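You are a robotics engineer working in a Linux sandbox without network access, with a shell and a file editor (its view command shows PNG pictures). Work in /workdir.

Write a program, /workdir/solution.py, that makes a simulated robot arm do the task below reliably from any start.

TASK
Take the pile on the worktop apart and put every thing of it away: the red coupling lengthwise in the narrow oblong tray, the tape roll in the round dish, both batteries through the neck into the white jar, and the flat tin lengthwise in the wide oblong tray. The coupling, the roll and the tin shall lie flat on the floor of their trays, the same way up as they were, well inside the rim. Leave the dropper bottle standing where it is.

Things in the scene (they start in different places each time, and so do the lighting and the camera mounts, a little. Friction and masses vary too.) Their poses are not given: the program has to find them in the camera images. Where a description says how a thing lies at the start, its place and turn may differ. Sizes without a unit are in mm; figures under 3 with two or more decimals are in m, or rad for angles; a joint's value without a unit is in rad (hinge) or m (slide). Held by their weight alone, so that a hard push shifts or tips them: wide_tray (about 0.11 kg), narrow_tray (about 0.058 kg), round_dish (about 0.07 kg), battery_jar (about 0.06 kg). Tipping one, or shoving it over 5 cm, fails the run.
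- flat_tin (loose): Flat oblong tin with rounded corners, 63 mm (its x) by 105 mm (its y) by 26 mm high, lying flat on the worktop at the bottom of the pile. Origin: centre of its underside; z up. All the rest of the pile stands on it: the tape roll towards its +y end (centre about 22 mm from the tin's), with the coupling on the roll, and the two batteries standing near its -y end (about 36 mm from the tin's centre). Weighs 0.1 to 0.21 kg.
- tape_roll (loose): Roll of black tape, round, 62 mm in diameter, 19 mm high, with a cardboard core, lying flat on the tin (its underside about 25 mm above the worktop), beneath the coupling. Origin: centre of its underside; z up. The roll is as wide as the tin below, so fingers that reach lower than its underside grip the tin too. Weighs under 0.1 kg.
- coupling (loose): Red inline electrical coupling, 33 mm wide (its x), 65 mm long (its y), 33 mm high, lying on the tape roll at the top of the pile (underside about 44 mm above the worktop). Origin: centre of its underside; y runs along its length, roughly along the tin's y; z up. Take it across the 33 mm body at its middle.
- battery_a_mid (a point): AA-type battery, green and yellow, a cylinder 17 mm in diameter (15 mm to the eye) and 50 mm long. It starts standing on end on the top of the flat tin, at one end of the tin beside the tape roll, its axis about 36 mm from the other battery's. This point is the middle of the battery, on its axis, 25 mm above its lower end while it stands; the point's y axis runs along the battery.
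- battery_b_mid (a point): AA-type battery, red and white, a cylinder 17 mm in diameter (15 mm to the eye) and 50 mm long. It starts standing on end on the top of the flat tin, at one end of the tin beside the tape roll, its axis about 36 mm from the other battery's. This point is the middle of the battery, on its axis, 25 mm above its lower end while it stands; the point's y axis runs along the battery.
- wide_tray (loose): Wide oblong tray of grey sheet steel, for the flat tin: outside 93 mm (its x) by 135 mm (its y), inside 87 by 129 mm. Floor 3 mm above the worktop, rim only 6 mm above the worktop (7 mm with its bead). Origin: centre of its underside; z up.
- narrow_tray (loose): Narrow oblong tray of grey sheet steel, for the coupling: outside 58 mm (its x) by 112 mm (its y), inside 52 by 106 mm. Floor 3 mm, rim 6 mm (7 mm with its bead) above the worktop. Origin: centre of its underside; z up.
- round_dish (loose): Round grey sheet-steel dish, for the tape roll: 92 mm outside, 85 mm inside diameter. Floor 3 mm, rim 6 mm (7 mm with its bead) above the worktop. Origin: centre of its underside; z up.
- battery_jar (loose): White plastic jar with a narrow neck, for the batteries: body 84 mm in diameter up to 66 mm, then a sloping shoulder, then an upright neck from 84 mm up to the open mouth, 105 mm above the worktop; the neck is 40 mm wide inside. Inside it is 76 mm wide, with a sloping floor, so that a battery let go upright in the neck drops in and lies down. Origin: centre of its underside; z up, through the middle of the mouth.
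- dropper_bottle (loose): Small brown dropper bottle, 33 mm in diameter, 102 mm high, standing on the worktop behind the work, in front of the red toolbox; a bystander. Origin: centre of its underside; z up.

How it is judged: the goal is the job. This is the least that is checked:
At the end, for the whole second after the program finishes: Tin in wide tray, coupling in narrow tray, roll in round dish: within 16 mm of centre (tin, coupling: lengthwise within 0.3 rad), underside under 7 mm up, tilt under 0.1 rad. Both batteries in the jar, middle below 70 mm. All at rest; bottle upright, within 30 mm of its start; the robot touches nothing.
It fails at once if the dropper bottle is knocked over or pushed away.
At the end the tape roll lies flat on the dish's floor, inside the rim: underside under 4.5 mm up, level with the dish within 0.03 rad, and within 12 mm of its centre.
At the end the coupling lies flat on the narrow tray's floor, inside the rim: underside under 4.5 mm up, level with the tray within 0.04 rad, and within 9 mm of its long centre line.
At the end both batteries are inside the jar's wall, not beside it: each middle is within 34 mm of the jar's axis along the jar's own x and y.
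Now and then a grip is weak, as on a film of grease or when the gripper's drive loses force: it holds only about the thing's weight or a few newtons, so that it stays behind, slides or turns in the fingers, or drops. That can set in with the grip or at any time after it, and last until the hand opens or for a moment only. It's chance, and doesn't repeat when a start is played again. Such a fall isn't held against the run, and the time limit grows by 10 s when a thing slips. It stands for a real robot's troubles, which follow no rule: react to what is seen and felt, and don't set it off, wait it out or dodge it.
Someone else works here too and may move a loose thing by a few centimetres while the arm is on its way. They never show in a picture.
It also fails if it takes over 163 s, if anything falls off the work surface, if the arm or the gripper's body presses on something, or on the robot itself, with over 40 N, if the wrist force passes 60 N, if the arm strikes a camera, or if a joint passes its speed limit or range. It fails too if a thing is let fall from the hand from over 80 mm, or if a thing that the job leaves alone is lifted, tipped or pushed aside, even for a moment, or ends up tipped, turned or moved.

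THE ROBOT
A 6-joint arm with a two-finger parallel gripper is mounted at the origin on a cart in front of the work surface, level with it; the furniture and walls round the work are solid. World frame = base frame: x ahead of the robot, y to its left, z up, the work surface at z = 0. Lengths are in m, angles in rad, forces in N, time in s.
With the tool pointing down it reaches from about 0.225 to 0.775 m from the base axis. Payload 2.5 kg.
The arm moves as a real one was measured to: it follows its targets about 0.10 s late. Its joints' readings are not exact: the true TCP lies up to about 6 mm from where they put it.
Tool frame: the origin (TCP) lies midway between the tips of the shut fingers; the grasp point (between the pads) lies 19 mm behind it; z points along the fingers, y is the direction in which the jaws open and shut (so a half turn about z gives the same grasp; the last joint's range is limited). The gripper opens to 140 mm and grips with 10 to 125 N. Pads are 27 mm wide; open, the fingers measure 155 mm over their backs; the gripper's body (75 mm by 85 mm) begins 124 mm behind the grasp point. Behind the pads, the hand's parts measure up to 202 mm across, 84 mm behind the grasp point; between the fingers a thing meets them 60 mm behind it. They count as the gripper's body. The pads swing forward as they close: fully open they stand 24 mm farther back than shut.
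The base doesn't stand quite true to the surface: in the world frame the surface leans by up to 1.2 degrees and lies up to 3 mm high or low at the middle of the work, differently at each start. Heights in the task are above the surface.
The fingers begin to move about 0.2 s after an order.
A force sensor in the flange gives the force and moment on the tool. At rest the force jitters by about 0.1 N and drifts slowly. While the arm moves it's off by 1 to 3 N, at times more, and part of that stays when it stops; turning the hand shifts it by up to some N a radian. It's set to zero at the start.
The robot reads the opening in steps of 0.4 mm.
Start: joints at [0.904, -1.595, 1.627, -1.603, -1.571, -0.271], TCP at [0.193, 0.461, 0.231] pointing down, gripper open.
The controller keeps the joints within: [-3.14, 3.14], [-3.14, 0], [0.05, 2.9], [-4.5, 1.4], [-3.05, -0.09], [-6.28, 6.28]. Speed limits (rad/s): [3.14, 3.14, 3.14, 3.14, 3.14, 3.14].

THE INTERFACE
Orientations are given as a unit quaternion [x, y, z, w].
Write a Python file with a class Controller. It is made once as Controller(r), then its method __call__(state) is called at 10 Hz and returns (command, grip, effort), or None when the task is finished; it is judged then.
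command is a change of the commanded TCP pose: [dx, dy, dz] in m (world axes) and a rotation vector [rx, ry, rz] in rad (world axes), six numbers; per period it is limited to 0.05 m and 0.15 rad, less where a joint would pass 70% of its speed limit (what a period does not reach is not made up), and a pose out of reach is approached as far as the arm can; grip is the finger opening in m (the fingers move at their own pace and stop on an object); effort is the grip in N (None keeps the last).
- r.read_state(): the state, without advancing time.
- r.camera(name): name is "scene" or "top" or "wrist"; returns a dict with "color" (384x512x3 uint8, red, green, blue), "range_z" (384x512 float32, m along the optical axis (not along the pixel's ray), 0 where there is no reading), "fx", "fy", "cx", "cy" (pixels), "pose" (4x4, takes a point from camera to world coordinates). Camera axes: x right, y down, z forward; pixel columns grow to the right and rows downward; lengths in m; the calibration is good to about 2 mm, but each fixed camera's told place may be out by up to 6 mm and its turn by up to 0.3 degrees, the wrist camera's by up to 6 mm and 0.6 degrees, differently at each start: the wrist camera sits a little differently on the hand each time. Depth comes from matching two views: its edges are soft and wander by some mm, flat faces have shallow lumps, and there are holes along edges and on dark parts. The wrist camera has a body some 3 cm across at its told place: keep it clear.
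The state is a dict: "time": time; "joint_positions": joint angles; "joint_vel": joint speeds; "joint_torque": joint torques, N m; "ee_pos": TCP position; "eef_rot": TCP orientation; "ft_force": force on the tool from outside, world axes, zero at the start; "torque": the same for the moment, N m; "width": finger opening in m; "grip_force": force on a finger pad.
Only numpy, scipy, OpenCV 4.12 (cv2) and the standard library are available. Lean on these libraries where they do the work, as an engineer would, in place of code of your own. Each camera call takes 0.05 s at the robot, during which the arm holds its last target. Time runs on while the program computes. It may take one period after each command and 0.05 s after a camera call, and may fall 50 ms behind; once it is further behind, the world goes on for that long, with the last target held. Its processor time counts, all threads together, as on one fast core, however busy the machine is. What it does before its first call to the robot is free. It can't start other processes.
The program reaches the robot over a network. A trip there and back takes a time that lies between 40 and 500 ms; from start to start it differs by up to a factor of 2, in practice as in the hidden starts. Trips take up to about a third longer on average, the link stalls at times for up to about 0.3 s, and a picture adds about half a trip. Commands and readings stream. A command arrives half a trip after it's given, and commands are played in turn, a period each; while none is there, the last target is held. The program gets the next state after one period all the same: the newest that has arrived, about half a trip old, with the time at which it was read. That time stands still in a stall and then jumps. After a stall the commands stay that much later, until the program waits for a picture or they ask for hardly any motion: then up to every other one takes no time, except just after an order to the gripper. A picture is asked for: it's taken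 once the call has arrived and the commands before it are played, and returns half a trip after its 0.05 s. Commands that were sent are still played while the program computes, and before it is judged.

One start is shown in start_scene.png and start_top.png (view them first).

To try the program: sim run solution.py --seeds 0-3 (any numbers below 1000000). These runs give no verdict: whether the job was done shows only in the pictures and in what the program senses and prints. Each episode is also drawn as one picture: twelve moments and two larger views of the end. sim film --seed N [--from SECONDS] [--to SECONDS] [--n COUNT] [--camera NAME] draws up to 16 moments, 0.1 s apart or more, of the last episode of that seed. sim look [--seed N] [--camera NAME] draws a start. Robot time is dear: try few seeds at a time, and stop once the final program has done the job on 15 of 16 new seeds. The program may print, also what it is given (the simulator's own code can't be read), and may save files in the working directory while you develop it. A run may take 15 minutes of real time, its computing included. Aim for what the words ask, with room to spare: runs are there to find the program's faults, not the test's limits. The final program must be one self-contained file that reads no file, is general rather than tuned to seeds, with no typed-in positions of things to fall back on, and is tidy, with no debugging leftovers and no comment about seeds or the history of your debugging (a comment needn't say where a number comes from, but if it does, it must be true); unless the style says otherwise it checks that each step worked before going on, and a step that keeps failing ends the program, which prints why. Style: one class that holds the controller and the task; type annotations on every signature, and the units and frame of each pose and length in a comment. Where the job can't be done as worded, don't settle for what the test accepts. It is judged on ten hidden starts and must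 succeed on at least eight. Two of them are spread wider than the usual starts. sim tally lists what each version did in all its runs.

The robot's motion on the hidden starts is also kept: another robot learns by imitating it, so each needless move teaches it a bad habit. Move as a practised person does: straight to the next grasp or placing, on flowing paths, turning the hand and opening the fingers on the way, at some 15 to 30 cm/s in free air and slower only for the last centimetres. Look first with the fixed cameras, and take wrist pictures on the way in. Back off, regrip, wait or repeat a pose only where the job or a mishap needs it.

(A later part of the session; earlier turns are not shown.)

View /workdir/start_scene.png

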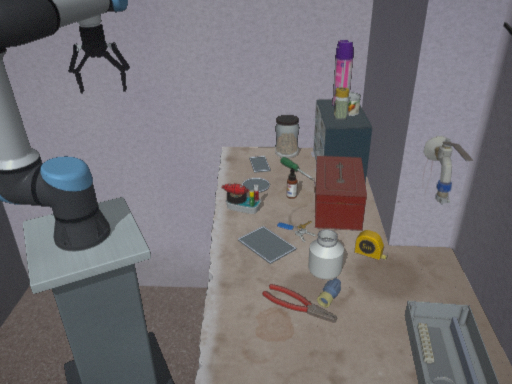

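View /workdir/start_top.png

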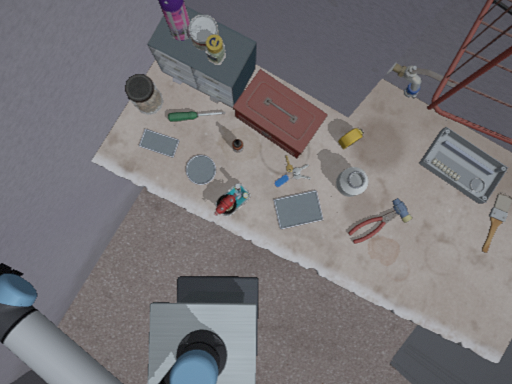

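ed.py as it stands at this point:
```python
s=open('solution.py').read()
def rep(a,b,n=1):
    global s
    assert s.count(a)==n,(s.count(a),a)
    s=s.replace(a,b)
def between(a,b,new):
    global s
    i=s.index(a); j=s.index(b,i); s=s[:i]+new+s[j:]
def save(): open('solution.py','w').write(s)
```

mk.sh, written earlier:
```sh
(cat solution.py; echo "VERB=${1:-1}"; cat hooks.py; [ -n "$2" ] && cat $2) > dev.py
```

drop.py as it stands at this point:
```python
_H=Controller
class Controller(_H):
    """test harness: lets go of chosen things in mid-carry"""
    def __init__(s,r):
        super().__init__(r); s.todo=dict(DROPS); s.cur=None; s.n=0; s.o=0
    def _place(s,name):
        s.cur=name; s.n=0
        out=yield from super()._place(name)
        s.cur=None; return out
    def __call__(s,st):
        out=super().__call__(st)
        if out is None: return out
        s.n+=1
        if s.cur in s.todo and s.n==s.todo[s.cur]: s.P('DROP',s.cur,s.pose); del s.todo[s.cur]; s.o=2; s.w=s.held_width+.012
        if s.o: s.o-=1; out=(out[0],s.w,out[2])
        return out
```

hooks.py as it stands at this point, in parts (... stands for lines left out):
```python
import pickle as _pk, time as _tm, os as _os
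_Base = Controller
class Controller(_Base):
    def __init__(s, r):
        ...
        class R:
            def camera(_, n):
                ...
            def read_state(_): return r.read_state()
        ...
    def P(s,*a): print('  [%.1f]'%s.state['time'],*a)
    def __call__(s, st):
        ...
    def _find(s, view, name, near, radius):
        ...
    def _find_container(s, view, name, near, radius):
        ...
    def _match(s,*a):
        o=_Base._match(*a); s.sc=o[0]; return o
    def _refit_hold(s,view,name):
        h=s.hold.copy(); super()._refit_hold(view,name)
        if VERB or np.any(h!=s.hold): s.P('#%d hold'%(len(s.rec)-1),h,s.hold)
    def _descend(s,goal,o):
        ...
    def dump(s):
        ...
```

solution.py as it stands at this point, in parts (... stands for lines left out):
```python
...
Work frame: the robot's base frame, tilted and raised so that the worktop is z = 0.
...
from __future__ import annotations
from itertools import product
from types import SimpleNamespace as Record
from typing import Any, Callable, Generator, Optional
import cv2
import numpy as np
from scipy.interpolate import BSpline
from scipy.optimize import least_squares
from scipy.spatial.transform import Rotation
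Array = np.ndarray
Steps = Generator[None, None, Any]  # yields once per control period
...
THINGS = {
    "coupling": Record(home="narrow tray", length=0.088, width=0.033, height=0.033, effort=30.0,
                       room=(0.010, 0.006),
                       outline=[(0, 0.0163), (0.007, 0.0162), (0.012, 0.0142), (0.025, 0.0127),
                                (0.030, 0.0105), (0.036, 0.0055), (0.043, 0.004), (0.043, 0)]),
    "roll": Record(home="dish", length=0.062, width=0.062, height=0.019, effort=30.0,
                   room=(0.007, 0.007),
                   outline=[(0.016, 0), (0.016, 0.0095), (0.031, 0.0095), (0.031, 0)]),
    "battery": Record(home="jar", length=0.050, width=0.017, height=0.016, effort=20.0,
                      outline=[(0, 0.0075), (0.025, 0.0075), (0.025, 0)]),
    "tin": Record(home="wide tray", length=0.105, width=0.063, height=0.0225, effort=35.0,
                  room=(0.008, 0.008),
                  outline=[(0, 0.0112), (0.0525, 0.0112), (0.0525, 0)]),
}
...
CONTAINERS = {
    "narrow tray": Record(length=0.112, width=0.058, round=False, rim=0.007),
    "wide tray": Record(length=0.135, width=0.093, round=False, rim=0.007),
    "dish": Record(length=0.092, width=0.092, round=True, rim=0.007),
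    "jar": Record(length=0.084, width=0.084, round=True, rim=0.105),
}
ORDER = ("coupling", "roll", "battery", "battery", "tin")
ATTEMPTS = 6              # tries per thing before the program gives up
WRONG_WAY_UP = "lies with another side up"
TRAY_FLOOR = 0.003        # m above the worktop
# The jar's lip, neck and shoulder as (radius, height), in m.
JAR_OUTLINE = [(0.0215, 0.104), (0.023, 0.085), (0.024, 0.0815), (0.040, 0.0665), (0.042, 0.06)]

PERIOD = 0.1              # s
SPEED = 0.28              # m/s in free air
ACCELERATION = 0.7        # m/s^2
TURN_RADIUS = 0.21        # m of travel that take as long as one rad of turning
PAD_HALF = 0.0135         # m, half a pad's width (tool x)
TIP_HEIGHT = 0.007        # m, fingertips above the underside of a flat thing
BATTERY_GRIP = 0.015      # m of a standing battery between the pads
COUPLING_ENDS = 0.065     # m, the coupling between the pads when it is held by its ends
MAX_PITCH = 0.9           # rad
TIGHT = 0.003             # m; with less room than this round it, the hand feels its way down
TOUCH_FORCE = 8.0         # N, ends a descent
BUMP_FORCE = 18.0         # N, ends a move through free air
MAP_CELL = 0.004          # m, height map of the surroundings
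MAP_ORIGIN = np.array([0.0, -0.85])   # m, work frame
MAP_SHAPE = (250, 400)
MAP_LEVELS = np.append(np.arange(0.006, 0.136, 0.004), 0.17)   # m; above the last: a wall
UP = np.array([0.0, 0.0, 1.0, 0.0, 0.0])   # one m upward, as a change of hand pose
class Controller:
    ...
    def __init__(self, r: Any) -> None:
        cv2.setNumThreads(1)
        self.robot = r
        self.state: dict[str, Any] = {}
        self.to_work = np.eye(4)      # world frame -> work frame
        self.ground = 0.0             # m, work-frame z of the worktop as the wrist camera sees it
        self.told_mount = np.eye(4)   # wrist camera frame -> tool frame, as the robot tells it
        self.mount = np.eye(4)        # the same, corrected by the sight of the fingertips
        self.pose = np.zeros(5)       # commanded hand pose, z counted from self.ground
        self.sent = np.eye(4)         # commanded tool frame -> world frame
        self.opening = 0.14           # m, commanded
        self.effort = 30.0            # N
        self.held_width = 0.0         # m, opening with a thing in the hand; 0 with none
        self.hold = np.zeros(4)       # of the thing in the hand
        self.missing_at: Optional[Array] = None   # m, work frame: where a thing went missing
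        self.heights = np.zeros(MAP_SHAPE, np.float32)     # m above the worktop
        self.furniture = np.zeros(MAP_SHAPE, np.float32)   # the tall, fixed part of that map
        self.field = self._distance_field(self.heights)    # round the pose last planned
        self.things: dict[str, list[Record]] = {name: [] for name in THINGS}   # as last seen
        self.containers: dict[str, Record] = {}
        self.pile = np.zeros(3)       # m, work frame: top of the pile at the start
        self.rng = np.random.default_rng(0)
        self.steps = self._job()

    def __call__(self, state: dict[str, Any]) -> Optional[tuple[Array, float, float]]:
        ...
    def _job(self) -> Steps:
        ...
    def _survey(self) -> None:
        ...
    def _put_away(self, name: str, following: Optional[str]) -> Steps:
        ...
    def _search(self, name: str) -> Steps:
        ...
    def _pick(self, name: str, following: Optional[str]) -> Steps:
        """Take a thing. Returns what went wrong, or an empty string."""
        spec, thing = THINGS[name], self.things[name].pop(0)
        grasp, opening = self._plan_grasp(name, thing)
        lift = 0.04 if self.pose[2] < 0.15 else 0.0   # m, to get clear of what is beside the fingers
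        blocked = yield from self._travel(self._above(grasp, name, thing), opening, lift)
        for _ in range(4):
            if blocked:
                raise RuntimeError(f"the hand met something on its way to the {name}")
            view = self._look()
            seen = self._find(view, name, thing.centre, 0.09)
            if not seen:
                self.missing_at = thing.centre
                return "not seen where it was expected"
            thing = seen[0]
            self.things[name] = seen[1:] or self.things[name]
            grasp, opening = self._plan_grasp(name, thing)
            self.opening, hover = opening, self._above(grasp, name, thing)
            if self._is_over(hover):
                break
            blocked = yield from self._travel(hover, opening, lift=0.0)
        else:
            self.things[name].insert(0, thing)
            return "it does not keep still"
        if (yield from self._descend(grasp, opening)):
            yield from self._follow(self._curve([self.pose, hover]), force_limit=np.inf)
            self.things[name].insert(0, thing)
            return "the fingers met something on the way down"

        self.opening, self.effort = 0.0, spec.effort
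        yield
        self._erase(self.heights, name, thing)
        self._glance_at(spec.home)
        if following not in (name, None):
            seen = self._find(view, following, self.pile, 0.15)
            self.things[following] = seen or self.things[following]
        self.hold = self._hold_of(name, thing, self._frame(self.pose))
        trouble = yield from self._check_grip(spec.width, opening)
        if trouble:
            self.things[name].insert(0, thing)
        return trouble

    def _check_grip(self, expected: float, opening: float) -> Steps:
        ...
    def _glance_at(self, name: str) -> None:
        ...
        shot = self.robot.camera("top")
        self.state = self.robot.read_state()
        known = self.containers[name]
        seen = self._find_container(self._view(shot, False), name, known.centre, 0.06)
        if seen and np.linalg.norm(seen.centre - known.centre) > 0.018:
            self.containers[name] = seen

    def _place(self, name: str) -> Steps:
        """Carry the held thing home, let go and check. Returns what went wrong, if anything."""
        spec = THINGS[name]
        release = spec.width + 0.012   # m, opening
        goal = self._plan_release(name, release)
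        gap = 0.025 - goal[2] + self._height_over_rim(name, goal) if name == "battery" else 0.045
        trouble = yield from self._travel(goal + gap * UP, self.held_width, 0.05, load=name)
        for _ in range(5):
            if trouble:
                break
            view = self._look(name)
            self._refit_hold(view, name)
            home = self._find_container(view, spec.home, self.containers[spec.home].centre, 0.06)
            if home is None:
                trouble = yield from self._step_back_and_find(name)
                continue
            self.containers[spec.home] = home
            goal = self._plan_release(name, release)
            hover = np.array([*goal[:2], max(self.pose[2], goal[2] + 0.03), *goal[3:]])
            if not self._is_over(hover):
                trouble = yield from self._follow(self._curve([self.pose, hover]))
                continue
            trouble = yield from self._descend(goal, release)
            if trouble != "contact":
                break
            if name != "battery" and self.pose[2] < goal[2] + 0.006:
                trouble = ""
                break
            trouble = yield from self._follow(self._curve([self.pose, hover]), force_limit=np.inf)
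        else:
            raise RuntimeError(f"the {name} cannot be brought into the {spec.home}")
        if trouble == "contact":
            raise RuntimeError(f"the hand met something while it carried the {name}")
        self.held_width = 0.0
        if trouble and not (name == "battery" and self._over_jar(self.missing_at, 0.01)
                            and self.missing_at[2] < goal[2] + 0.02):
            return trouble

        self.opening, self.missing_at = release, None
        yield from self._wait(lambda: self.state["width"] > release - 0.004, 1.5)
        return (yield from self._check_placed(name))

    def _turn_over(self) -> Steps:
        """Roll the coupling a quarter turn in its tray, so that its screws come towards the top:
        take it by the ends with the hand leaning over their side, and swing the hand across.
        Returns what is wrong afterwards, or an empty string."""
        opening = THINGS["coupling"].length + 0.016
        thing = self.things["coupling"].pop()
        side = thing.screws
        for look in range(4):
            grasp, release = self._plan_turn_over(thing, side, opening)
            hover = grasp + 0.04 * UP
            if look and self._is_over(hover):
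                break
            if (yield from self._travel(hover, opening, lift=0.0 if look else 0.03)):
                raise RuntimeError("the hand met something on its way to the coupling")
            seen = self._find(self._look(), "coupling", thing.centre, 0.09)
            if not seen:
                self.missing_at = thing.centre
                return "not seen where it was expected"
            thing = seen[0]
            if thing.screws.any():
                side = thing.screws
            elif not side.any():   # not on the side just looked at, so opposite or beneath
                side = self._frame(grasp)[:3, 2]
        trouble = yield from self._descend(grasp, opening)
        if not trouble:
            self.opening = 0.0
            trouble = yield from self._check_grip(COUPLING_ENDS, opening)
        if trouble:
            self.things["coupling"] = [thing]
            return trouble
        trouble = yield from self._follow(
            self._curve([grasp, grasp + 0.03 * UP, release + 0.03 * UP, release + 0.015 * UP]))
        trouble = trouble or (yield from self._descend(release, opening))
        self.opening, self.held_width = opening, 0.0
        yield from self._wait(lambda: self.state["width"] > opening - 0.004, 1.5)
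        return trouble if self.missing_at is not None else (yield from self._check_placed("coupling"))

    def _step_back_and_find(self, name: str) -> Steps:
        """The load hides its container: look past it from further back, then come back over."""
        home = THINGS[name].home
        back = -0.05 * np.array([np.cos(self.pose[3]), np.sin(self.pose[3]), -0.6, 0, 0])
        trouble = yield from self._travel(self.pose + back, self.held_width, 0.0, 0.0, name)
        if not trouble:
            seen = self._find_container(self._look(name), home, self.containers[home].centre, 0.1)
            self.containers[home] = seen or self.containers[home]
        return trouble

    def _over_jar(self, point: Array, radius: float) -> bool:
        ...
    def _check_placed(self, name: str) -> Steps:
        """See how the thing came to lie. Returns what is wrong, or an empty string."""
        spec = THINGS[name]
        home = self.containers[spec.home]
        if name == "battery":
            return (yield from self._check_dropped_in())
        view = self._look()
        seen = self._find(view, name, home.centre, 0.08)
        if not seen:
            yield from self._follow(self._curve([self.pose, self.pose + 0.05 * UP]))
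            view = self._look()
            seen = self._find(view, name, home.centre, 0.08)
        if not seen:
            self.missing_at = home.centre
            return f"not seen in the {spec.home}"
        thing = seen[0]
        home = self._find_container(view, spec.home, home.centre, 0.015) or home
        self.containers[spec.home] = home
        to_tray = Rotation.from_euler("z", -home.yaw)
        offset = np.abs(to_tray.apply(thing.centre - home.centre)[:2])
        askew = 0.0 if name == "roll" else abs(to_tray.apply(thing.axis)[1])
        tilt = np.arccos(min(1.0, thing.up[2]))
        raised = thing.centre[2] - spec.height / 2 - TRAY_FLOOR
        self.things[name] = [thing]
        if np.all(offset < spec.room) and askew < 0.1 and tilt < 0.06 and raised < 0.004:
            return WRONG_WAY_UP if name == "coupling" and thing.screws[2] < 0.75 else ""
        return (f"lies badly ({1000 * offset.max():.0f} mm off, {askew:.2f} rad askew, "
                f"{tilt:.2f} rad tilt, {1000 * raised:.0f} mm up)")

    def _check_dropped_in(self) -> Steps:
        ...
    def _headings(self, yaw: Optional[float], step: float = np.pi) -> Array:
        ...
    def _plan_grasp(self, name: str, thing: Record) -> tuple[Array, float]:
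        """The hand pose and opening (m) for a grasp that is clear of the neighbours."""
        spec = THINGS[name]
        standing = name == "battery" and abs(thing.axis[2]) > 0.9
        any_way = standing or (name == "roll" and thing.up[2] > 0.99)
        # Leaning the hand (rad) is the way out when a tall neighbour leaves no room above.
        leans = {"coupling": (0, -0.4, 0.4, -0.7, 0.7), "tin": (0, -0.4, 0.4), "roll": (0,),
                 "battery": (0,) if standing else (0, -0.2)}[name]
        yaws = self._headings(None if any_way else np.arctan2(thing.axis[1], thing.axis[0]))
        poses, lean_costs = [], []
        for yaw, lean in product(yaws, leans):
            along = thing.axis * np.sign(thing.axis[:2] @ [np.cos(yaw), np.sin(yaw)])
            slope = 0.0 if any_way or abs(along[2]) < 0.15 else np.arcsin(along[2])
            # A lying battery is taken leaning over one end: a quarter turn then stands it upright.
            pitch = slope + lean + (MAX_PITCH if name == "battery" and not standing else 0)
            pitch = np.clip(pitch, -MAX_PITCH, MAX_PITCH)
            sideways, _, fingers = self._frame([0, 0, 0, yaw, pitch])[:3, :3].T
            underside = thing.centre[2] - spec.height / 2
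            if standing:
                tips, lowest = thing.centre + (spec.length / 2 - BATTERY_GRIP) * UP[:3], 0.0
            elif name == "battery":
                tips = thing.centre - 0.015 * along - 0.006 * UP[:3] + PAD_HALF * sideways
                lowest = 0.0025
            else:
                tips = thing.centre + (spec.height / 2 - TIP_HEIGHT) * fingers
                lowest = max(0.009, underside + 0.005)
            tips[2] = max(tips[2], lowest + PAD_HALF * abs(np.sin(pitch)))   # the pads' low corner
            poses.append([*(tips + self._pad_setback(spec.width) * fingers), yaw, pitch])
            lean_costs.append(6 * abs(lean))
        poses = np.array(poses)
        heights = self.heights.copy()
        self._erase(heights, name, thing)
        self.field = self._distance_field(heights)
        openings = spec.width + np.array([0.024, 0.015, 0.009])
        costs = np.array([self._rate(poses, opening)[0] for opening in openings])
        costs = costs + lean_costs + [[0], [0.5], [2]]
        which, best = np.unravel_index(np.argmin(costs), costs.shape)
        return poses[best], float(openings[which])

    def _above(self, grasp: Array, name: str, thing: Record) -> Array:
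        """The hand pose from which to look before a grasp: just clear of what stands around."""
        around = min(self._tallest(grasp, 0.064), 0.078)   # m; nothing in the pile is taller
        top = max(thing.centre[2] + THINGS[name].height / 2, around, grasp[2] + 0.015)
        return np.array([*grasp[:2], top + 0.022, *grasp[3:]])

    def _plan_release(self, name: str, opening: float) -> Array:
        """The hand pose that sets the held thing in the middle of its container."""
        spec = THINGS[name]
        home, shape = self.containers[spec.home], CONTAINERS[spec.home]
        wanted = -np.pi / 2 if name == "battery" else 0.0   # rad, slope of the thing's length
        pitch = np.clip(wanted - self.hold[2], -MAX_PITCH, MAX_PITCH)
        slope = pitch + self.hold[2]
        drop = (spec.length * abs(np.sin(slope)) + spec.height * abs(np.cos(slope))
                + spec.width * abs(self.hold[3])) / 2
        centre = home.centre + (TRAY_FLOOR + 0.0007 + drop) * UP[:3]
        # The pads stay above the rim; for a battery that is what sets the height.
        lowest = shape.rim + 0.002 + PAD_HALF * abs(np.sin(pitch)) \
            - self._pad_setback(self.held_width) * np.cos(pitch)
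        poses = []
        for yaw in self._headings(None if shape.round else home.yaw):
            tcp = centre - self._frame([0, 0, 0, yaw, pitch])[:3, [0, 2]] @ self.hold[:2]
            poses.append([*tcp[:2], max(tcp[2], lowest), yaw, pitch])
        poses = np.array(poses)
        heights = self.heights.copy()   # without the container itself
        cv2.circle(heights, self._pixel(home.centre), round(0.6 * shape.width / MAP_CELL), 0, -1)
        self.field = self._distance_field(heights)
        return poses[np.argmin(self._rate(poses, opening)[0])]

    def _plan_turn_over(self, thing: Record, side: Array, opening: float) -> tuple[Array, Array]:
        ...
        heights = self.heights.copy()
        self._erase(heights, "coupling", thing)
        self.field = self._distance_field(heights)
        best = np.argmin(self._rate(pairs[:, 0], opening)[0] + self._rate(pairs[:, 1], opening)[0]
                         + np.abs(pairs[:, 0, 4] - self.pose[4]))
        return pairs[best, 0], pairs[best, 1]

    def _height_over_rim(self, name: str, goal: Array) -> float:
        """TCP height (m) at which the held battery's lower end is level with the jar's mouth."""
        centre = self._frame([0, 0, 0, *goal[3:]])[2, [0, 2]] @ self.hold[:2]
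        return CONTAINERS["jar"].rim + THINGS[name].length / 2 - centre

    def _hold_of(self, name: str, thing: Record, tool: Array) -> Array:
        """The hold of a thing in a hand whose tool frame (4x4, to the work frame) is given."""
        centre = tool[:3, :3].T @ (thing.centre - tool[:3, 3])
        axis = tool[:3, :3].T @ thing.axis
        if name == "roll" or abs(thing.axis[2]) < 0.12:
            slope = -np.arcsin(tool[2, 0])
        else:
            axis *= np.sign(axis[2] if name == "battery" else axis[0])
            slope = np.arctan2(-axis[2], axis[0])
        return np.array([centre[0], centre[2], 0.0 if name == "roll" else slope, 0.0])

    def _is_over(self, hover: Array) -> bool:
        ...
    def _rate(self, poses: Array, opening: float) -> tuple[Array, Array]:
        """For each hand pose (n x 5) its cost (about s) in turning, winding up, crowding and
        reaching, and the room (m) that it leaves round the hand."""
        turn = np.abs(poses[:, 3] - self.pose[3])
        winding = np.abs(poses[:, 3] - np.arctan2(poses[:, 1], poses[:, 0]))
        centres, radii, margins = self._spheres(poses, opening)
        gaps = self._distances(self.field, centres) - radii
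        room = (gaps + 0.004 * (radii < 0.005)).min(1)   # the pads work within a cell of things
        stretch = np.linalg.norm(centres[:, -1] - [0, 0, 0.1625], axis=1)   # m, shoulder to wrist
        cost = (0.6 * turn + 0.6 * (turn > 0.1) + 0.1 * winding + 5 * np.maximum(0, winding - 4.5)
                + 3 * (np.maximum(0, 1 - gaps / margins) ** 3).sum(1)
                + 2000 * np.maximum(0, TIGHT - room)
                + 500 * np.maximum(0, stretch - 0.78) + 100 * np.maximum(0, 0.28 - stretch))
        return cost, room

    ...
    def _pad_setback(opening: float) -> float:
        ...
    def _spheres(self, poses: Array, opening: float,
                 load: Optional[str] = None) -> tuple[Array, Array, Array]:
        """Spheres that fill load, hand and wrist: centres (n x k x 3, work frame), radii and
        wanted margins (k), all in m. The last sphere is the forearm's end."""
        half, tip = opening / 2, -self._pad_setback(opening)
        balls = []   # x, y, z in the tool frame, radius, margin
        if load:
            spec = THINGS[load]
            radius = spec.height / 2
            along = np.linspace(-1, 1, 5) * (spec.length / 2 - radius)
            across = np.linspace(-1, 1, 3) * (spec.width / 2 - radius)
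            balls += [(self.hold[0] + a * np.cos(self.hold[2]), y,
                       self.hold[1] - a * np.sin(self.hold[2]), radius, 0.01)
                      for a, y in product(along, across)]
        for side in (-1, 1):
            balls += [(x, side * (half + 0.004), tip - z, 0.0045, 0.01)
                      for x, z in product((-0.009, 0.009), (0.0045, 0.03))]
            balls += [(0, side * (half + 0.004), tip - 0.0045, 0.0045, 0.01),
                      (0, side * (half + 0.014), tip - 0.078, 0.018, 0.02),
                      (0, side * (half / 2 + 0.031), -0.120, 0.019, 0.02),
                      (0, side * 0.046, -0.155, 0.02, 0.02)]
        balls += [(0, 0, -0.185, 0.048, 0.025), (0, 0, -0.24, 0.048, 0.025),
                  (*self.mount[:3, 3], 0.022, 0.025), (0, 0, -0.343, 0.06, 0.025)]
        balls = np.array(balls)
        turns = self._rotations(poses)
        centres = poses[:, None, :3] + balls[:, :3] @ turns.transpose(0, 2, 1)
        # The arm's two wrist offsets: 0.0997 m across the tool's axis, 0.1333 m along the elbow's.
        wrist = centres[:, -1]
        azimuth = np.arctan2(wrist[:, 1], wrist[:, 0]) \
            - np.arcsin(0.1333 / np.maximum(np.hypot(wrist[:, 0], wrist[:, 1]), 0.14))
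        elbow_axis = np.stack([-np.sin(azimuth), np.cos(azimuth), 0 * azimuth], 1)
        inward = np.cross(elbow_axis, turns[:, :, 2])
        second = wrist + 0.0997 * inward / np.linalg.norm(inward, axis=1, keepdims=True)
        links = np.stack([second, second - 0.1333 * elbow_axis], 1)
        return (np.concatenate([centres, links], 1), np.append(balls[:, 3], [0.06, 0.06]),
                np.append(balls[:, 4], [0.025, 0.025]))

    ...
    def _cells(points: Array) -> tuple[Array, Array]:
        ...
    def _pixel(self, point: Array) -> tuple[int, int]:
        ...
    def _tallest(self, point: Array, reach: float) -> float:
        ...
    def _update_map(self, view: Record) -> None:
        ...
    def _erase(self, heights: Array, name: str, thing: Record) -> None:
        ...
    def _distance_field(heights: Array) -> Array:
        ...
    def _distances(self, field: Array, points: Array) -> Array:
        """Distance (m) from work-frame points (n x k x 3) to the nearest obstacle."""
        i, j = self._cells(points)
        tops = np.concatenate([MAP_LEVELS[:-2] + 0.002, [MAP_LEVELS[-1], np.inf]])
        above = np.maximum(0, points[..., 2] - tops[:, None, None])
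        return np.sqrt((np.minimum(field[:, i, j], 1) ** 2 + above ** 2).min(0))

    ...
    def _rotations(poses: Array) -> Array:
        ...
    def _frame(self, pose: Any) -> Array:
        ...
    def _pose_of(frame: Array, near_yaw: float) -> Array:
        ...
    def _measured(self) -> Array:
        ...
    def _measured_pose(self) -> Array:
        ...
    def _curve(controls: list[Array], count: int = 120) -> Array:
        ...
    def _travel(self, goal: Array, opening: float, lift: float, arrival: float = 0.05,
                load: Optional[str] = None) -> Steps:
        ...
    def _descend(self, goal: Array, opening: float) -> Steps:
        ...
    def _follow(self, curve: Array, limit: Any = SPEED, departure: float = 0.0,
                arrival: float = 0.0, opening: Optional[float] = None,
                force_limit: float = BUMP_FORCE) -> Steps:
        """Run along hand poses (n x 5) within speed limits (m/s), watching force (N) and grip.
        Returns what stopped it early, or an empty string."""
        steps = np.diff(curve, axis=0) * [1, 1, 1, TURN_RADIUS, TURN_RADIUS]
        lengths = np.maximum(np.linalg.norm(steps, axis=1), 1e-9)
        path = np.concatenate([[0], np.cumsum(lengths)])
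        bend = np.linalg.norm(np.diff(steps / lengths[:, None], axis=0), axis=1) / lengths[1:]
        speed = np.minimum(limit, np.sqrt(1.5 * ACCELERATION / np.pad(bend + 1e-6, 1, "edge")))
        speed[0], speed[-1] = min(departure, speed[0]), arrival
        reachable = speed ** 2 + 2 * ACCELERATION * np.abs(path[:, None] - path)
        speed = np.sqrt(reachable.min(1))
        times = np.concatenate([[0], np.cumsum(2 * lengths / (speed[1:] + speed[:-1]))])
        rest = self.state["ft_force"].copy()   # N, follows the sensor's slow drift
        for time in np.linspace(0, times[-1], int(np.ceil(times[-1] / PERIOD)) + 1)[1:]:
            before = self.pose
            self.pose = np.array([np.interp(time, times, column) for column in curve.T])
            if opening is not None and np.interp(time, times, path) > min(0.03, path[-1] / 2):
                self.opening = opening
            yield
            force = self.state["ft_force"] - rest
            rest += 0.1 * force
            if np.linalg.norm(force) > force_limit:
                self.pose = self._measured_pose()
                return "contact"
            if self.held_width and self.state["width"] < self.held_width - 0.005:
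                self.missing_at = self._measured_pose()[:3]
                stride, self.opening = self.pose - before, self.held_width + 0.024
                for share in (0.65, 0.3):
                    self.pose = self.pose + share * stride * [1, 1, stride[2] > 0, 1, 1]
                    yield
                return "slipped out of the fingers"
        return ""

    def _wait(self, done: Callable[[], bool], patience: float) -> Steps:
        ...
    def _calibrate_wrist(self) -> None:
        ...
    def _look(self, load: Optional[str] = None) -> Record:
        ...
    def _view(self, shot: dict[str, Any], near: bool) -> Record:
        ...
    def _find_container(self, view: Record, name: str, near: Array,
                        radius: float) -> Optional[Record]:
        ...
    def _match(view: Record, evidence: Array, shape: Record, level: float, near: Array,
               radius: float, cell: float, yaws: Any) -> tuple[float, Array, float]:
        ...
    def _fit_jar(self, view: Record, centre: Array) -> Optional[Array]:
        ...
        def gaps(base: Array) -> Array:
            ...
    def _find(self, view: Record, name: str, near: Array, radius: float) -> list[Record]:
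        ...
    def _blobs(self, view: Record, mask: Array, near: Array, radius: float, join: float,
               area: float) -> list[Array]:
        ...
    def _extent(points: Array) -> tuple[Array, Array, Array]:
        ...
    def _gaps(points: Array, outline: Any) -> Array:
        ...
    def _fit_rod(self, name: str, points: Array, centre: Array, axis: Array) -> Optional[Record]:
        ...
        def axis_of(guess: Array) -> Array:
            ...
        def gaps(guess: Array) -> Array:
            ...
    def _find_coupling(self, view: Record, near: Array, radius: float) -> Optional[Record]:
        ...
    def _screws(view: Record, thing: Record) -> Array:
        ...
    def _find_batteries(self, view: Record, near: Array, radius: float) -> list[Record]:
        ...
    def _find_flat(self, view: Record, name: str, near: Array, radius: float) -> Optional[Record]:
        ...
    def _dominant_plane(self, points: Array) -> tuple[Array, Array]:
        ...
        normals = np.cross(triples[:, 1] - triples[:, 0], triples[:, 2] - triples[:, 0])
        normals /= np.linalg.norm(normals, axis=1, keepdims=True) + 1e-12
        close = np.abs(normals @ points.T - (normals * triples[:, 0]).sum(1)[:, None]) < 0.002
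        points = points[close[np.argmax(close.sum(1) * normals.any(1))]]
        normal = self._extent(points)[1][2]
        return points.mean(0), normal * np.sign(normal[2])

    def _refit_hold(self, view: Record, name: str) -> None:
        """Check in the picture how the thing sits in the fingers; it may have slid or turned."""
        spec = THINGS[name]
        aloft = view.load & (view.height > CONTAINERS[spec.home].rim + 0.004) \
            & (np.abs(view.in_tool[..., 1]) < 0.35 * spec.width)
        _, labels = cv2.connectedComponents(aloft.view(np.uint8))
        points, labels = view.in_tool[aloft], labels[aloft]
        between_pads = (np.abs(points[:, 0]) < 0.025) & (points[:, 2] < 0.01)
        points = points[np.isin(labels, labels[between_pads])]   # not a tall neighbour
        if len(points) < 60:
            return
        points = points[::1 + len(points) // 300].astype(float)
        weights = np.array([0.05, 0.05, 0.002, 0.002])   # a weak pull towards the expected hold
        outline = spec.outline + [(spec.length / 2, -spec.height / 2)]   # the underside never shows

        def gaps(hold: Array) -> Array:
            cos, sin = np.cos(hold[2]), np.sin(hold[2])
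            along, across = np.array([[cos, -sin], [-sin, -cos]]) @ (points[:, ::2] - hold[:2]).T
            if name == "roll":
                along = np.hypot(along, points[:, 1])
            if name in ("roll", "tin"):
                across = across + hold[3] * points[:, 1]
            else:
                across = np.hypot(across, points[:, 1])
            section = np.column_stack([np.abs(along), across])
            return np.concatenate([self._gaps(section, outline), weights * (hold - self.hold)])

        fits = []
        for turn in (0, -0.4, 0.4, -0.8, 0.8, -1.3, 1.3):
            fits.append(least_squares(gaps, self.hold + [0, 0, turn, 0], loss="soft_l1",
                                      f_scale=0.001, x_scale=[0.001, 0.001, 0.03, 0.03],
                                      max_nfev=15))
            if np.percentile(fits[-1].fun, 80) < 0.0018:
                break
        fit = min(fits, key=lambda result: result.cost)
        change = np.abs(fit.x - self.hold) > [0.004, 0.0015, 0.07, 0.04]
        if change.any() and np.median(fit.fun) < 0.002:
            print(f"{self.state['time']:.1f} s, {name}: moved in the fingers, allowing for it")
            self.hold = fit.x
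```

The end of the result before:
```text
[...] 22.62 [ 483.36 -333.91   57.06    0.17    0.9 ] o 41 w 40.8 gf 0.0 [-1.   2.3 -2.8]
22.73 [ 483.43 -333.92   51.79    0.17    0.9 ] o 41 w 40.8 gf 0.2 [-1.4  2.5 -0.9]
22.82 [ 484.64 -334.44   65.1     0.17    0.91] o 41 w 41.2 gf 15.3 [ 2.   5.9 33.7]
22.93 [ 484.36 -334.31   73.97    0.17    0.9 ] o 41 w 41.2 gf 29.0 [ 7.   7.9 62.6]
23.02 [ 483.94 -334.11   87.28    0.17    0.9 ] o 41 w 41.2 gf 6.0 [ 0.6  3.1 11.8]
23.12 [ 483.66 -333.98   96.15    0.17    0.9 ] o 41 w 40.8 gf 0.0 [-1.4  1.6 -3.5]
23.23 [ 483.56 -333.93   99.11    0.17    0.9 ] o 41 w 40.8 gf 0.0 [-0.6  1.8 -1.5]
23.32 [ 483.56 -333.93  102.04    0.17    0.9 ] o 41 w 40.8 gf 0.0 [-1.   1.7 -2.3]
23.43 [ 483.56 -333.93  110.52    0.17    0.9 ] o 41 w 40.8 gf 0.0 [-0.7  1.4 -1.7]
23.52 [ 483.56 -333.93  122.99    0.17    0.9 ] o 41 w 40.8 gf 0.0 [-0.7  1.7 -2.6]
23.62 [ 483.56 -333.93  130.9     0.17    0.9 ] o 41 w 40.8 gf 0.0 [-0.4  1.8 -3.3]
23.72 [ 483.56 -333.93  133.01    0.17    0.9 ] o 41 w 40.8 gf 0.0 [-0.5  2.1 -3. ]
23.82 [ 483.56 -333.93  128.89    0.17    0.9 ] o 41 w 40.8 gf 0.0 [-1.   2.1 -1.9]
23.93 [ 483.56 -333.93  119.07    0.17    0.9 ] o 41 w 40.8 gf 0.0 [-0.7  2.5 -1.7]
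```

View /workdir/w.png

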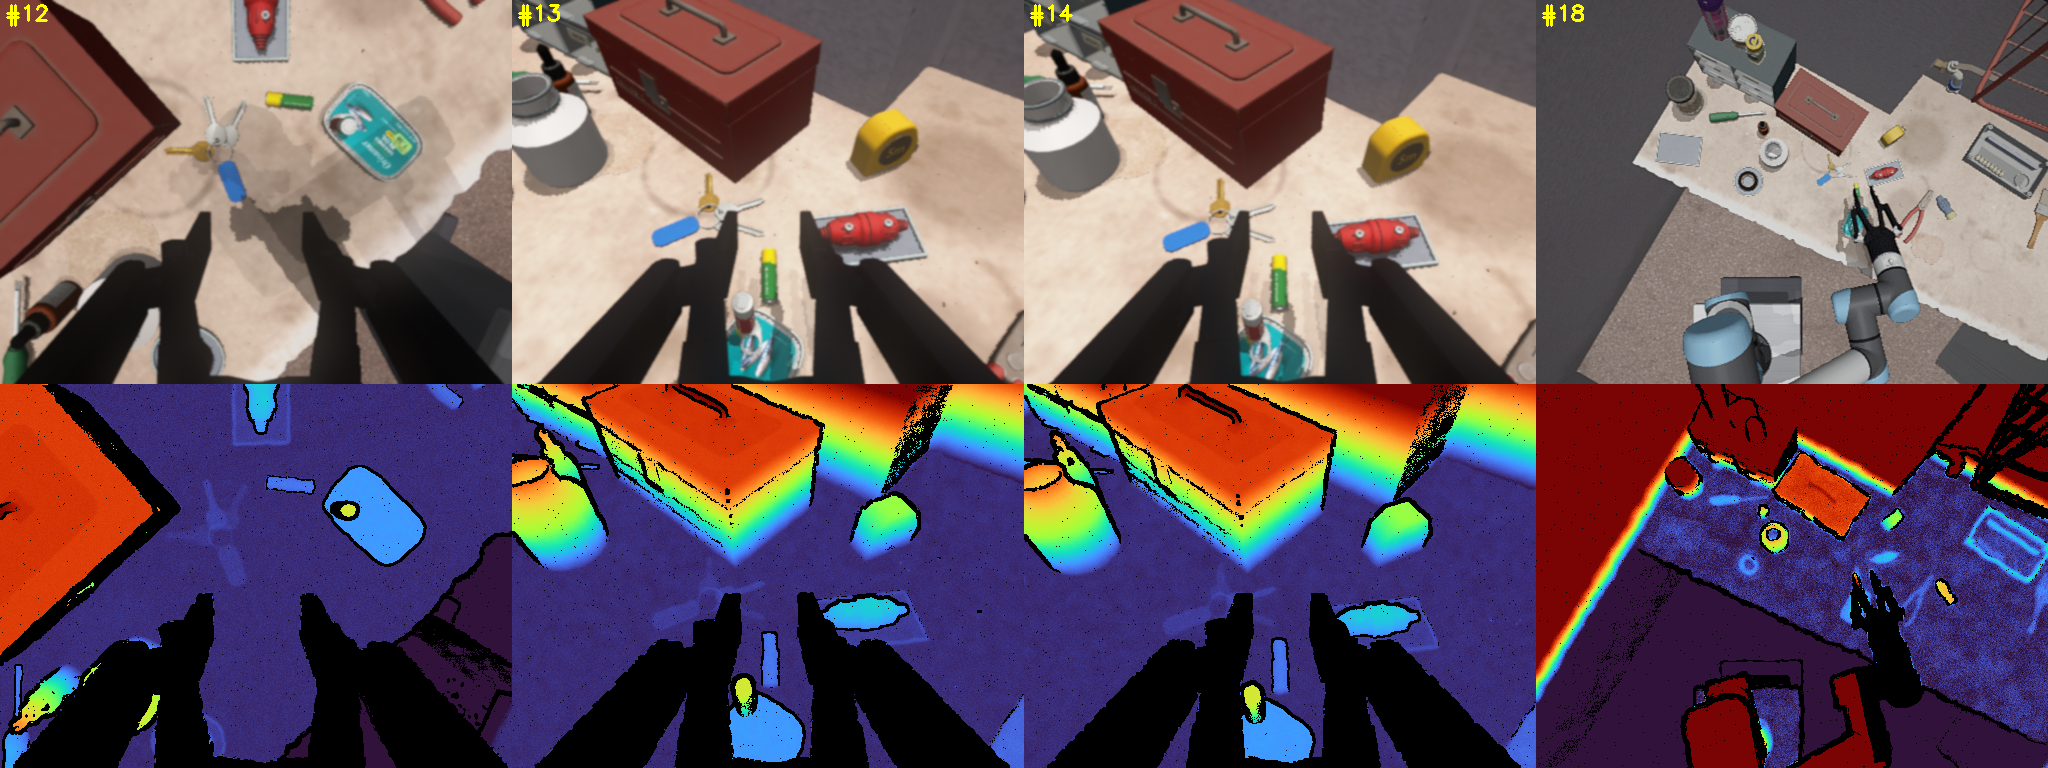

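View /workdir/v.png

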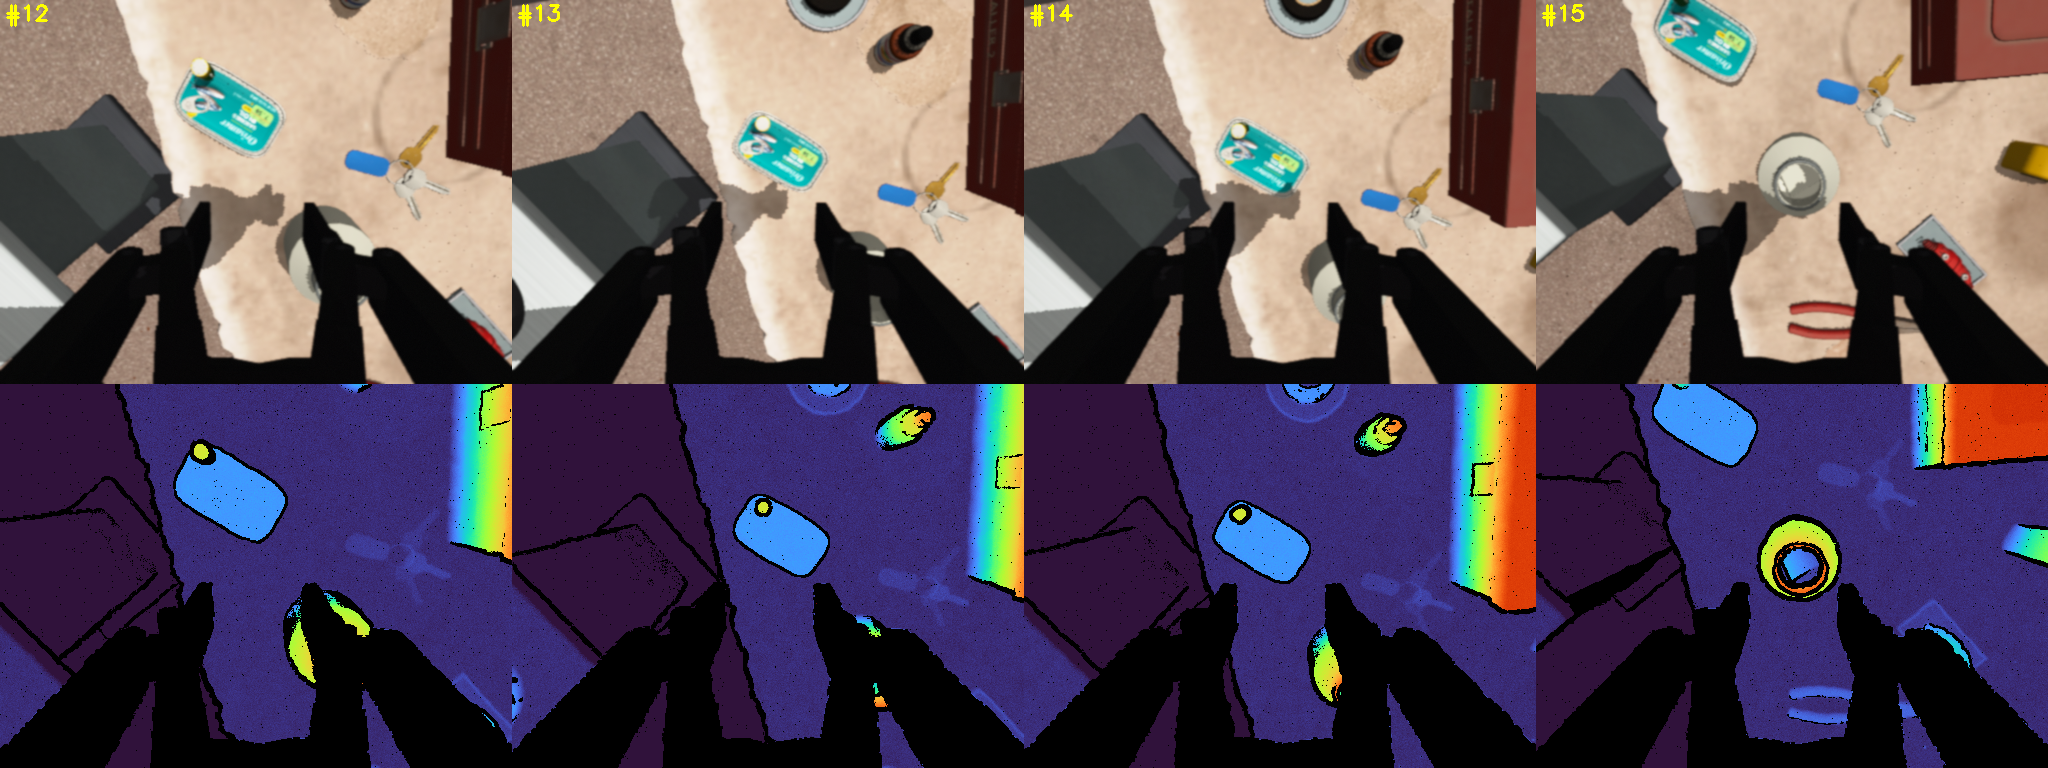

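```bash
cd /workdir; python3 - <<'E'
from ed import *
rep("""                      for x, z in product((-0.009, 0.009), (0.0045, 0.03))]""","""                      for x, z in product((-0.009, 0.009), (0.0045, 0.02, 0.036, 0.052))]""")
rep("""                      (0, side * 0.046,""","""                      (0, side * (half / 2 + 0.008), -0.115, 0.016, 0.02),
                      (0, side * 0.046,""")
rep('''        """Distance (m) from work-frame points (n x k x 3) to the nearest obstacle."""''','''        """Distance (m) from work-frame points (n x k x 3) to the nearest obstacle; within one,
        minus their depth in it, counted up to two levels."""''')
rep("""        return np.sqrt((np.minimum(field[:, i, j], 1) ** 2 + above ** 2).min(0))
""","""        squares = np.minimum(field[:, i, j], 1) ** 2 + above ** 2
        return np.sqrt(squares.min(0)) - 0.004 * np.minimum(2, (squares == 0).sum(0))
""")
rep("""        spec, thing = THINGS[name], self.things[name].pop(0)
""","""        self.things[name].sort(key=lambda thing: abs(thing.axis[2]) < 0.9)   # standing ones first
        spec, thing = THINGS[name], self.things[name].pop(0)
""")
rep('''else (0, -0.2)}[name]''','''else (0, -0.2, -MAX_PITCH)}[name]''')
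rep("""        if (yield from self._descend(grasp, opening)):
""","""        if (yield from self._descend(grasp, opening)):
            self.obstructed.append(grasp)
""")
rep("        self.things: dict","        self.obstructed: list[Array] = []   # hand poses on the way to which it met something\n        self.things: dict")
rep("""        return cost, room
""","""        for pose in self.obstructed:
            cost += 30 * (np.abs(poses - pose) < [0.015, 0.015, 0.015, 0.3, 0.1]).all(1)
        return cost, room
""")
between("    def _place(","    def _turn_over(",'''    def _place(self, name: str) -> Steps:
        """Carry the held thing home, let go and check. Returns what went wrong, if anything."""
        home, release = THINGS[name].home, THINGS[name].width + 0.012   # m, opening
        if name == "battery" and self.hold[2] > -0.55:   # it cannot be stood upright, held thus
            home = "wide tray"
        goal = self._plan_release(name, home, release)
        hover = self._above_home(goal, home)
        trouble = yield from self._travel(hover, self.held_width, 0.05, load=name)
        for _ in range(5):
            if trouble:
                break
            view = self._look(name)
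            self._refit_hold(view, name, CONTAINERS[home].rim)
            seen = self._find_container(view, home, self.containers[home].centre, 0.06)
            if seen is None:
                trouble = yield from self._step_back_and_find(name, home)
                continue
            self.containers[home] = seen
            goal = self._plan_release(name, home, release)
            hover = self._above_home(goal, home)
            if not self._is_over(hover):
                trouble = yield from self._travel(hover, self.held_width, 0.0, load=name)
                continue
            trouble = yield from self._descend(goal, release)
            if trouble != CONTACT:
                break
            if home != "jar" and self.pose[2] < goal[2] + 0.006:   # it has touched down
                trouble = ""
                break
            trouble = yield from self._follow(self._curve([self.pose, hover]), force_limit=np.inf)
        else:
            raise RuntimeError(f"the {name} cannot be brought into the {home}")
        if trouble == CONTACT:
            raise RuntimeError(f"the hand met something while it carried the {name}")
        self.held_width = 0.0
        if trouble and not (home == "jar" and self._over_jar(self.missing_at, 0.01)
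                            and self.missing_at[2] < goal[2] + 0.02):   # else it was in the neck
            return trouble

        self.opening, self.missing_at = release, None
        yield from self._wait(lambda: self.state["width"] > release - 0.004, 1.5)
        if home != THINGS[name].home:
            self.missing_at = self.containers[home].centre
            return "set down in the open, to be taken by one end"
        return (yield from self._check_dropped_in() if home == "jar" else self._check_placed(name))

''')
rep("def _step_back_and_find(self, name: str)","def _step_back_and_find(self, name: str, home: str)")
rep("        home = THINGS[name].home\n        back =","        back =")
rep('''        if name == "battery":
            return (yield from self._check_dropped_in())
''','')
between("    def _plan_release(","        pitch = np.clip(wanted",'''    def _plan_release(self, name: str, container: str, opening: float) -> Array:
        """The hand pose that sets the held thing in the middle of a container and leaves room
        for an opening (m)."""
        spec, home, shape = THINGS[name], self.containers[container], CONTAINERS[container]
        wanted = -np.pi / 2 if container == "jar" else 0.0   # rad, slope of the thing's length
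''')
between("    def _height_over_rim(","    def _hold_of(",'''    def _above_home(self, goal: Array, container: str) -> Array:
        """The hand pose from which to look before a release, with the load well over the rim."""
        if container != "jar":
            return goal + 0.045 * UP
        lower_end = self._frame(goal)[2, [0, 2]] @ self.hold[:2] - THINGS["battery"].length / 2
        return np.array([*goal[:2], CONTAINERS["jar"].rim + 0.025 - lower_end, *goal[3:]])

''')
rep('''def _refit_hold(self, view: Record, name: str) -> None:
        """Check in the picture how the thing sits in the fingers; it may have slid or turned."""''','''def _refit_hold(self, view: Record, name: str, rim: float) -> None:
        """Check how the thing sits in the fingers, above a rim's height (m); it may have slid or
        turned."""''')
rep("CONTAINERS[spec.home].rim + 0.004","rim + 0.004")
rep('return "contact"','return CONTACT')
rep('WRONG_WAY_UP = ','CONTACT = "the hand met something"\nWRONG_WAY_UP = ')
rep('''        if name == "roll" or abs(thing.axis[2]) < 0.12:
            slope = -np.arcsin(tool[2, 0])
''','''        if abs(thing.axis[2]) < 0.15:   # lying level
            slope = -np.arcsin(tool[2, 0]) - np.pi * 0
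''') if False else None
rep("abs(thing.axis[2]) < 0.12","abs(thing.axis[2]) < 0.15")
rep('''        if name == "roll" or abs''','''        if abs''')
rep('''            axis *= np.sign(axis[2] if name == "battery" else axis[0])''','''            axis *= np.sign(axis[2] if abs(thing.axis[2]) > 0.9 else axis[0])''')
rep("self._travel(hover, self.held_width, 0.05, load=name)","self._travel(hover, self.held_width, lift=0.05, load=name)")
rep("self._travel(hover, self.held_width, 0.0, load=name)","self._travel(hover, self.held_width, lift=0.0, load=name)")
save()
h=open('hooks.py').read()
h=h.replace("_refit_hold(s,view,name)","_refit_hold(s,view,name,rim)").replace("_refit_hold(view,name)","_refit_hold(view,name,rim)")
open('hooks.py','w').write(h)
E
cat > d2.py <<'E'
DROPS={}
E
cat drop.py >> d2.py; cat >> d2.py <<'E'
    def _survey(s):
        super()._survey(); s.k=k=int(abs(s.rec[1]['shot']['pose'][0,3])*1e6)
        s.todo={'battery':2+k%3}; s.forced=False
    def _rate(s,poses,o):
        c,r=super()._rate(poses,o)
        if s.k==357332 and not s.forced and o<.045 and not s.held_width: c=c+100*(abs(poses[:,4])>.3)
        if s.held_width and abs(s.hold[2])<.3 and s.held_width<.02: s.forced=True
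        return c,r
E
sh mk.sh 1 d2.py; sim run dev.py --seeds 15-16 | awk '/DROP/{p=1} /^seed/{p=0;print} p||/peaks/' | grep -vE "hold \[|tray \[|jar \[|drawn"
```

```text
seed 15: ran (59.88 s, 1.96 s of it while the program computed)
  peaks (forces smoothed over 0.04 s; joint_speed as a share of its limit): {'wrist_N': 14.65, 'joint_speed': 0.35}
      [17.8] DROP battery [ 0.5416 -0.076   0.1118  1.4944  0.    ]
    18.6 s, battery: slipped out of the fingers
      [19.1] #12 battery [505.8 -81.4  50.4] d[ -22.9  -44.8 -109.7] axis[0. 0. 1.] tilt 0.000
      [20.2] #13 battery [505.9 -81.1  50.2] d[ -22.8  -44.5 -109.9] axis[0. 0. 1.] tilt 0.000 [600.6 -56.3   7.6] d[  71.9  -19.6 -152.5] axis[-1.   -0.04 -0.  ] tilt 0.000
      [21.3] #14 battery [505.4 -80.5  50.5] d[0.5 0.7 0.1] axis[0. 0. 1.] tilt 0.000
      [21.3] descend [ 0.5049 -0.0812  0.0999  1.4944  0.    ] [ 0.5054 -0.0805  0.0605  1.4944  0.    ] open 0.041 room 0.0398
      [22.3] #15 jar NONE score 0.28
    23.8 s, battery: moved in the fingers, allowing for it
      [23.8] descend [0.5126 0.0112 0.1653 1.4944 0.    ] [ 0.5128  0.0153  0.1071  1.4944 -0.0033] open 0.0 room 0.1089
      [27.4] #18 battery [596.7 -56.5   7.9] d[-3.9 -0.3  0.3] axis[-1.   -0.08  0.01] tilt 0.010
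      [27.4] descend [ 0.5991 -0.0563  0.0998  0.0389  0.    ] [ 0.5952 -0.0566  0.0026  0.0766  0.    ] open 0.026 room -0.0025
      [31.1] #19 jar NONE score 0.19
      [31.1] #19 tin NONE
    33.1 s, battery: moved in the fingers, allowing for it
      [33.1] descend [0.5907 0.1298 0.0547 1.2081 0.    ] [0.5877 0.1284 0.0093 1.2381 0.013 ] open 0.0 room 0.0339
    34.3 s, battery: set down in the open, to be taken by one end
      [35.2] #21 battery [588.5 129.8  10.9] d[ 0.3 -0.2 10.9] axis[-0.32 -0.95 -0.  ] tilt 0.002
      [36.1] #22 battery [588.3 129.8  10.9] d[-0.1  0.  -0.1] axis[-0.32 -0.95 -0.01] tilt 0.010
      [36.1] descend [0.588  0.1283 0.0421 1.2489 0.    ] [0.5878 0.1284 0.0048 1.2428 0.    ] open 0.041 room 0.0150
      [37.4] #23 jar NONE score 0.18
      [37.4] #23 tin NONE
      [38.4] descend [0.5877 0.1286 0.0542 1.2381 0.    ] [0.5877 0.1286 0.0091 1.2081 0.    ] open 0.0 room 0.0355
    39.5 s, battery: set down in the open, to be taken by one end
      [40.1] #25 battery [588.6 130.1  10.8] d[ 0.4  0.1 10.8] axis[-0.34 -0.94 -0.01] tilt 0.006
      [41.0] #26 battery [588.2 129.8  10.9] d[-0.4 -0.4  0. ] axis[-0.34 -0.94  0.  ] tilt 0.000
      [41.0] descend [0.5881 0.1287 0.042  1.2274 0.    ] [0.5877 0.1283 0.005  1.2275 0.    ] open 0.041 room 0.0166
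      [41.9] #27 jar NONE score 0.20
      [41.9] #27 tin NONE
      [43.0] descend [0.5877 0.1286 0.0541 1.2081 0.    ] [0.5877 0.1286 0.0091 1.2081 0.    ] open 0.0 room 0.0350
    44.2 s, battery: set down in the open, to be taken by one end
      [44.8] #29 battery [588.4 130.   10.9] d[ 0.2 -0.  10.9] axis[-0.36 -0.93 -0.  ] tilt 0.001
      [45.7] #30 battery [588.4 129.8  10.9] d[-0.  -0.2  0. ] axis[-0.37 -0.93 -0.01] tilt 0.007
      [45.7] descend [0.5879 0.1286 0.0421 1.1983 0.    ] [0.5878 0.1284 0.0049 1.1879 0.    ] open 0.041 room 0.0188
      [46.7] #31 jar NONE score 0.17
      [46.7] #31 tin NONE
      [47.8] descend [0.5877 0.1286 0.0541 1.2081 0.    ] [0.5877 0.1286 0.0091 1.2081 0.    ] open 0.0 room 0.0355
    49.0 s, battery: set down in the open, to be taken by one end
      [49.6] #33 battery [588.2 129.4  11. ] d[-0.  -0.6 11. ] axis[-0.35 -0.94 -0.  ] tilt 0.004
      [50.5] #34 battery [588.2 129.7  10.9] d[ 0.   0.3 -0.1] axis[-0.35 -0.94 -0.  ] tilt 0.004
      [50.5] descend [0.5877 0.128  0.042  1.2175 0.    ] [0.5877 0.1283 0.0048 1.2094 0.    ] open 0.041 room 0.0166
      [51.5] #35 jar NONE score 0.18
      [51.5] #35 tin NONE
      [52.5] descend [0.5877 0.1286 0.0542 1.2081 0.    ] [0.5877 0.1286 0.0091 1.2081 0.    ] open 0.0 room 0.0372
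    53.6 s, battery: set down in the open, to be taken by one end
      [54.2] #37 battery [588.4 129.9  10.9] d[ 0.2 -0.1 10.9] axis[-0.36 -0.93 -0.01] tilt 0.007
      [55.1] #38 battery [588.2 129.5  11. ] d[-0.2 -0.4  0.1] axis[-0.34 -0.94 -0.  ] tilt 0.002
      [55.1] descend [0.5879 0.1285 0.0421 1.2    0.    ] [0.5877 0.1281 0.005  1.2194 0.    ] open 0.041 room 0.0150
      [56.1] #39 jar NONE score 0.18
      [56.1] #39 tin NONE
      [57.2] descend [0.5877 0.1286 0.0541 1.2081 0.    ] [0.5877 0.1286 0.0091 1.2081 0.    ] open 0.0 room 0.0339
    58.4 s, battery: set down in the open, to be taken by one end
    Stopped: the battery is not put away after 6 tries (set down in the open, to be taken by one end)
    key 357332 rooms [13, 14, 19, 54, 11, 40, 109, -2, 34, 15, 36, 17, 35, 19, 36, 17, 37, 15, 34] cpu top [0.14 0.09 0.09 0.09]
seed 16: ran (45.78 s, 1.05 s of it while the program computed)
  peaks (forces smoothed over 0.04 s; joint_speed as a share of its limit): {'wrist_N': 7.11, 'joint_speed': 0.56}; upsets: ['wide_tray was moved 20 mm at 13.7 s']
      [18.8] DROP battery [ 0.4223 -0.3528  0.1145 -1.2844  0.    ]
    19.6 s, battery: slipped out of the fingers
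      [20.1] #12 battery [ 438.1 -321.9   50.5] d[-19.3 -22.3 -98.9] axis[0. 0. 1.] tilt 0.000 [ 485.6 -327.5    7.8] d[  28.1  -27.9 -141.6] axis[-0.96 -0.28 -0.01] tilt 0.006
      [21.1] #13 battery [ 436.8 -322.1   50.4] d[ 0.4 -1.4 -0.2] axis[0. 0. 1.] tilt 0.000 [ 487.3 -325.2    7.9] d[ 50.9  -4.5 -42.7] axis[-0.96 -0.29 -0.  ] tilt 0.003
      [21.1] descend [ 0.4364 -0.3207  0.0993 -1.2844  0.    ] [ 0.4368 -0.3221  0.0605 -1.2844  0.    ] open 0.041 room 0.0416
    24.1 s, battery: moved in the fingers, allowing for it
      [24.1] descend [ 0.5926 -0.0912  0.1644 -1.2844  0.    ] [ 0.5974 -0.0823  0.1071 -1.2844 -0.0039] open 0.0 room 0.0596
      [28.0] #17 battery [ 489.4 -327.     7.8] d[ 2.1 -1.8 -0.1] axis[-0.96 -0.27  0.  ] tilt 0.003
      [28.0] descend [ 0.4828 -0.3265  0.0555  0.2937  0.7   ] [ 0.4849 -0.3283  0.0112  0.2754  0.7   ] open 0.041 room 0.0105
      [29.0] #18 tin NONE
      [31.7] descend [ 0.5988 -0.0781  0.1603  1.0608 -0.8708] [ 0.6004 -0.0778  0.1174  1.0608 -0.8708] open 0.0 room 0.0263
      [33.8] #21 tin NONE
      [36.0] #22 tin [ 398.4 -322.4   11.6] d[ 26.3  -4.3 -46.2] axis[-0.91  0.42 -0.  ] tilt 0.004
      [38.0] #23 tin [ 396.8 -323.6   11.6] d[-1.6 -1.2  0.1] axis[-0.9   0.43 -0.  ] tilt 0.003
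      [38.0] descend [ 0.3984 -0.3224  0.0475 -0.4348  0.    ] [ 0.3968 -0.3236  0.0055 -0.4415  0.    ] open 0.087 room 0.0814
      [42.3] descend [ 0.6188  0.2062  0.0525 -1.6771  0.    ] [ 0.6176  0.2122  0.0089 -1.6771  0.    ] open 0.0 room 0.0191
      [43.6] #26 tin [617.6 212.5  14.6] d[ 0.   0.3 14.6] axis[ 0.09  1.   -0.  ] tilt 0.001
    Everything is put away.
    key 360443 rooms [9, 14, 16, 36, 14, 42, 60, 10, 26, 81, 19] cpu top [0.14 0.08 0.08 0.07]
```

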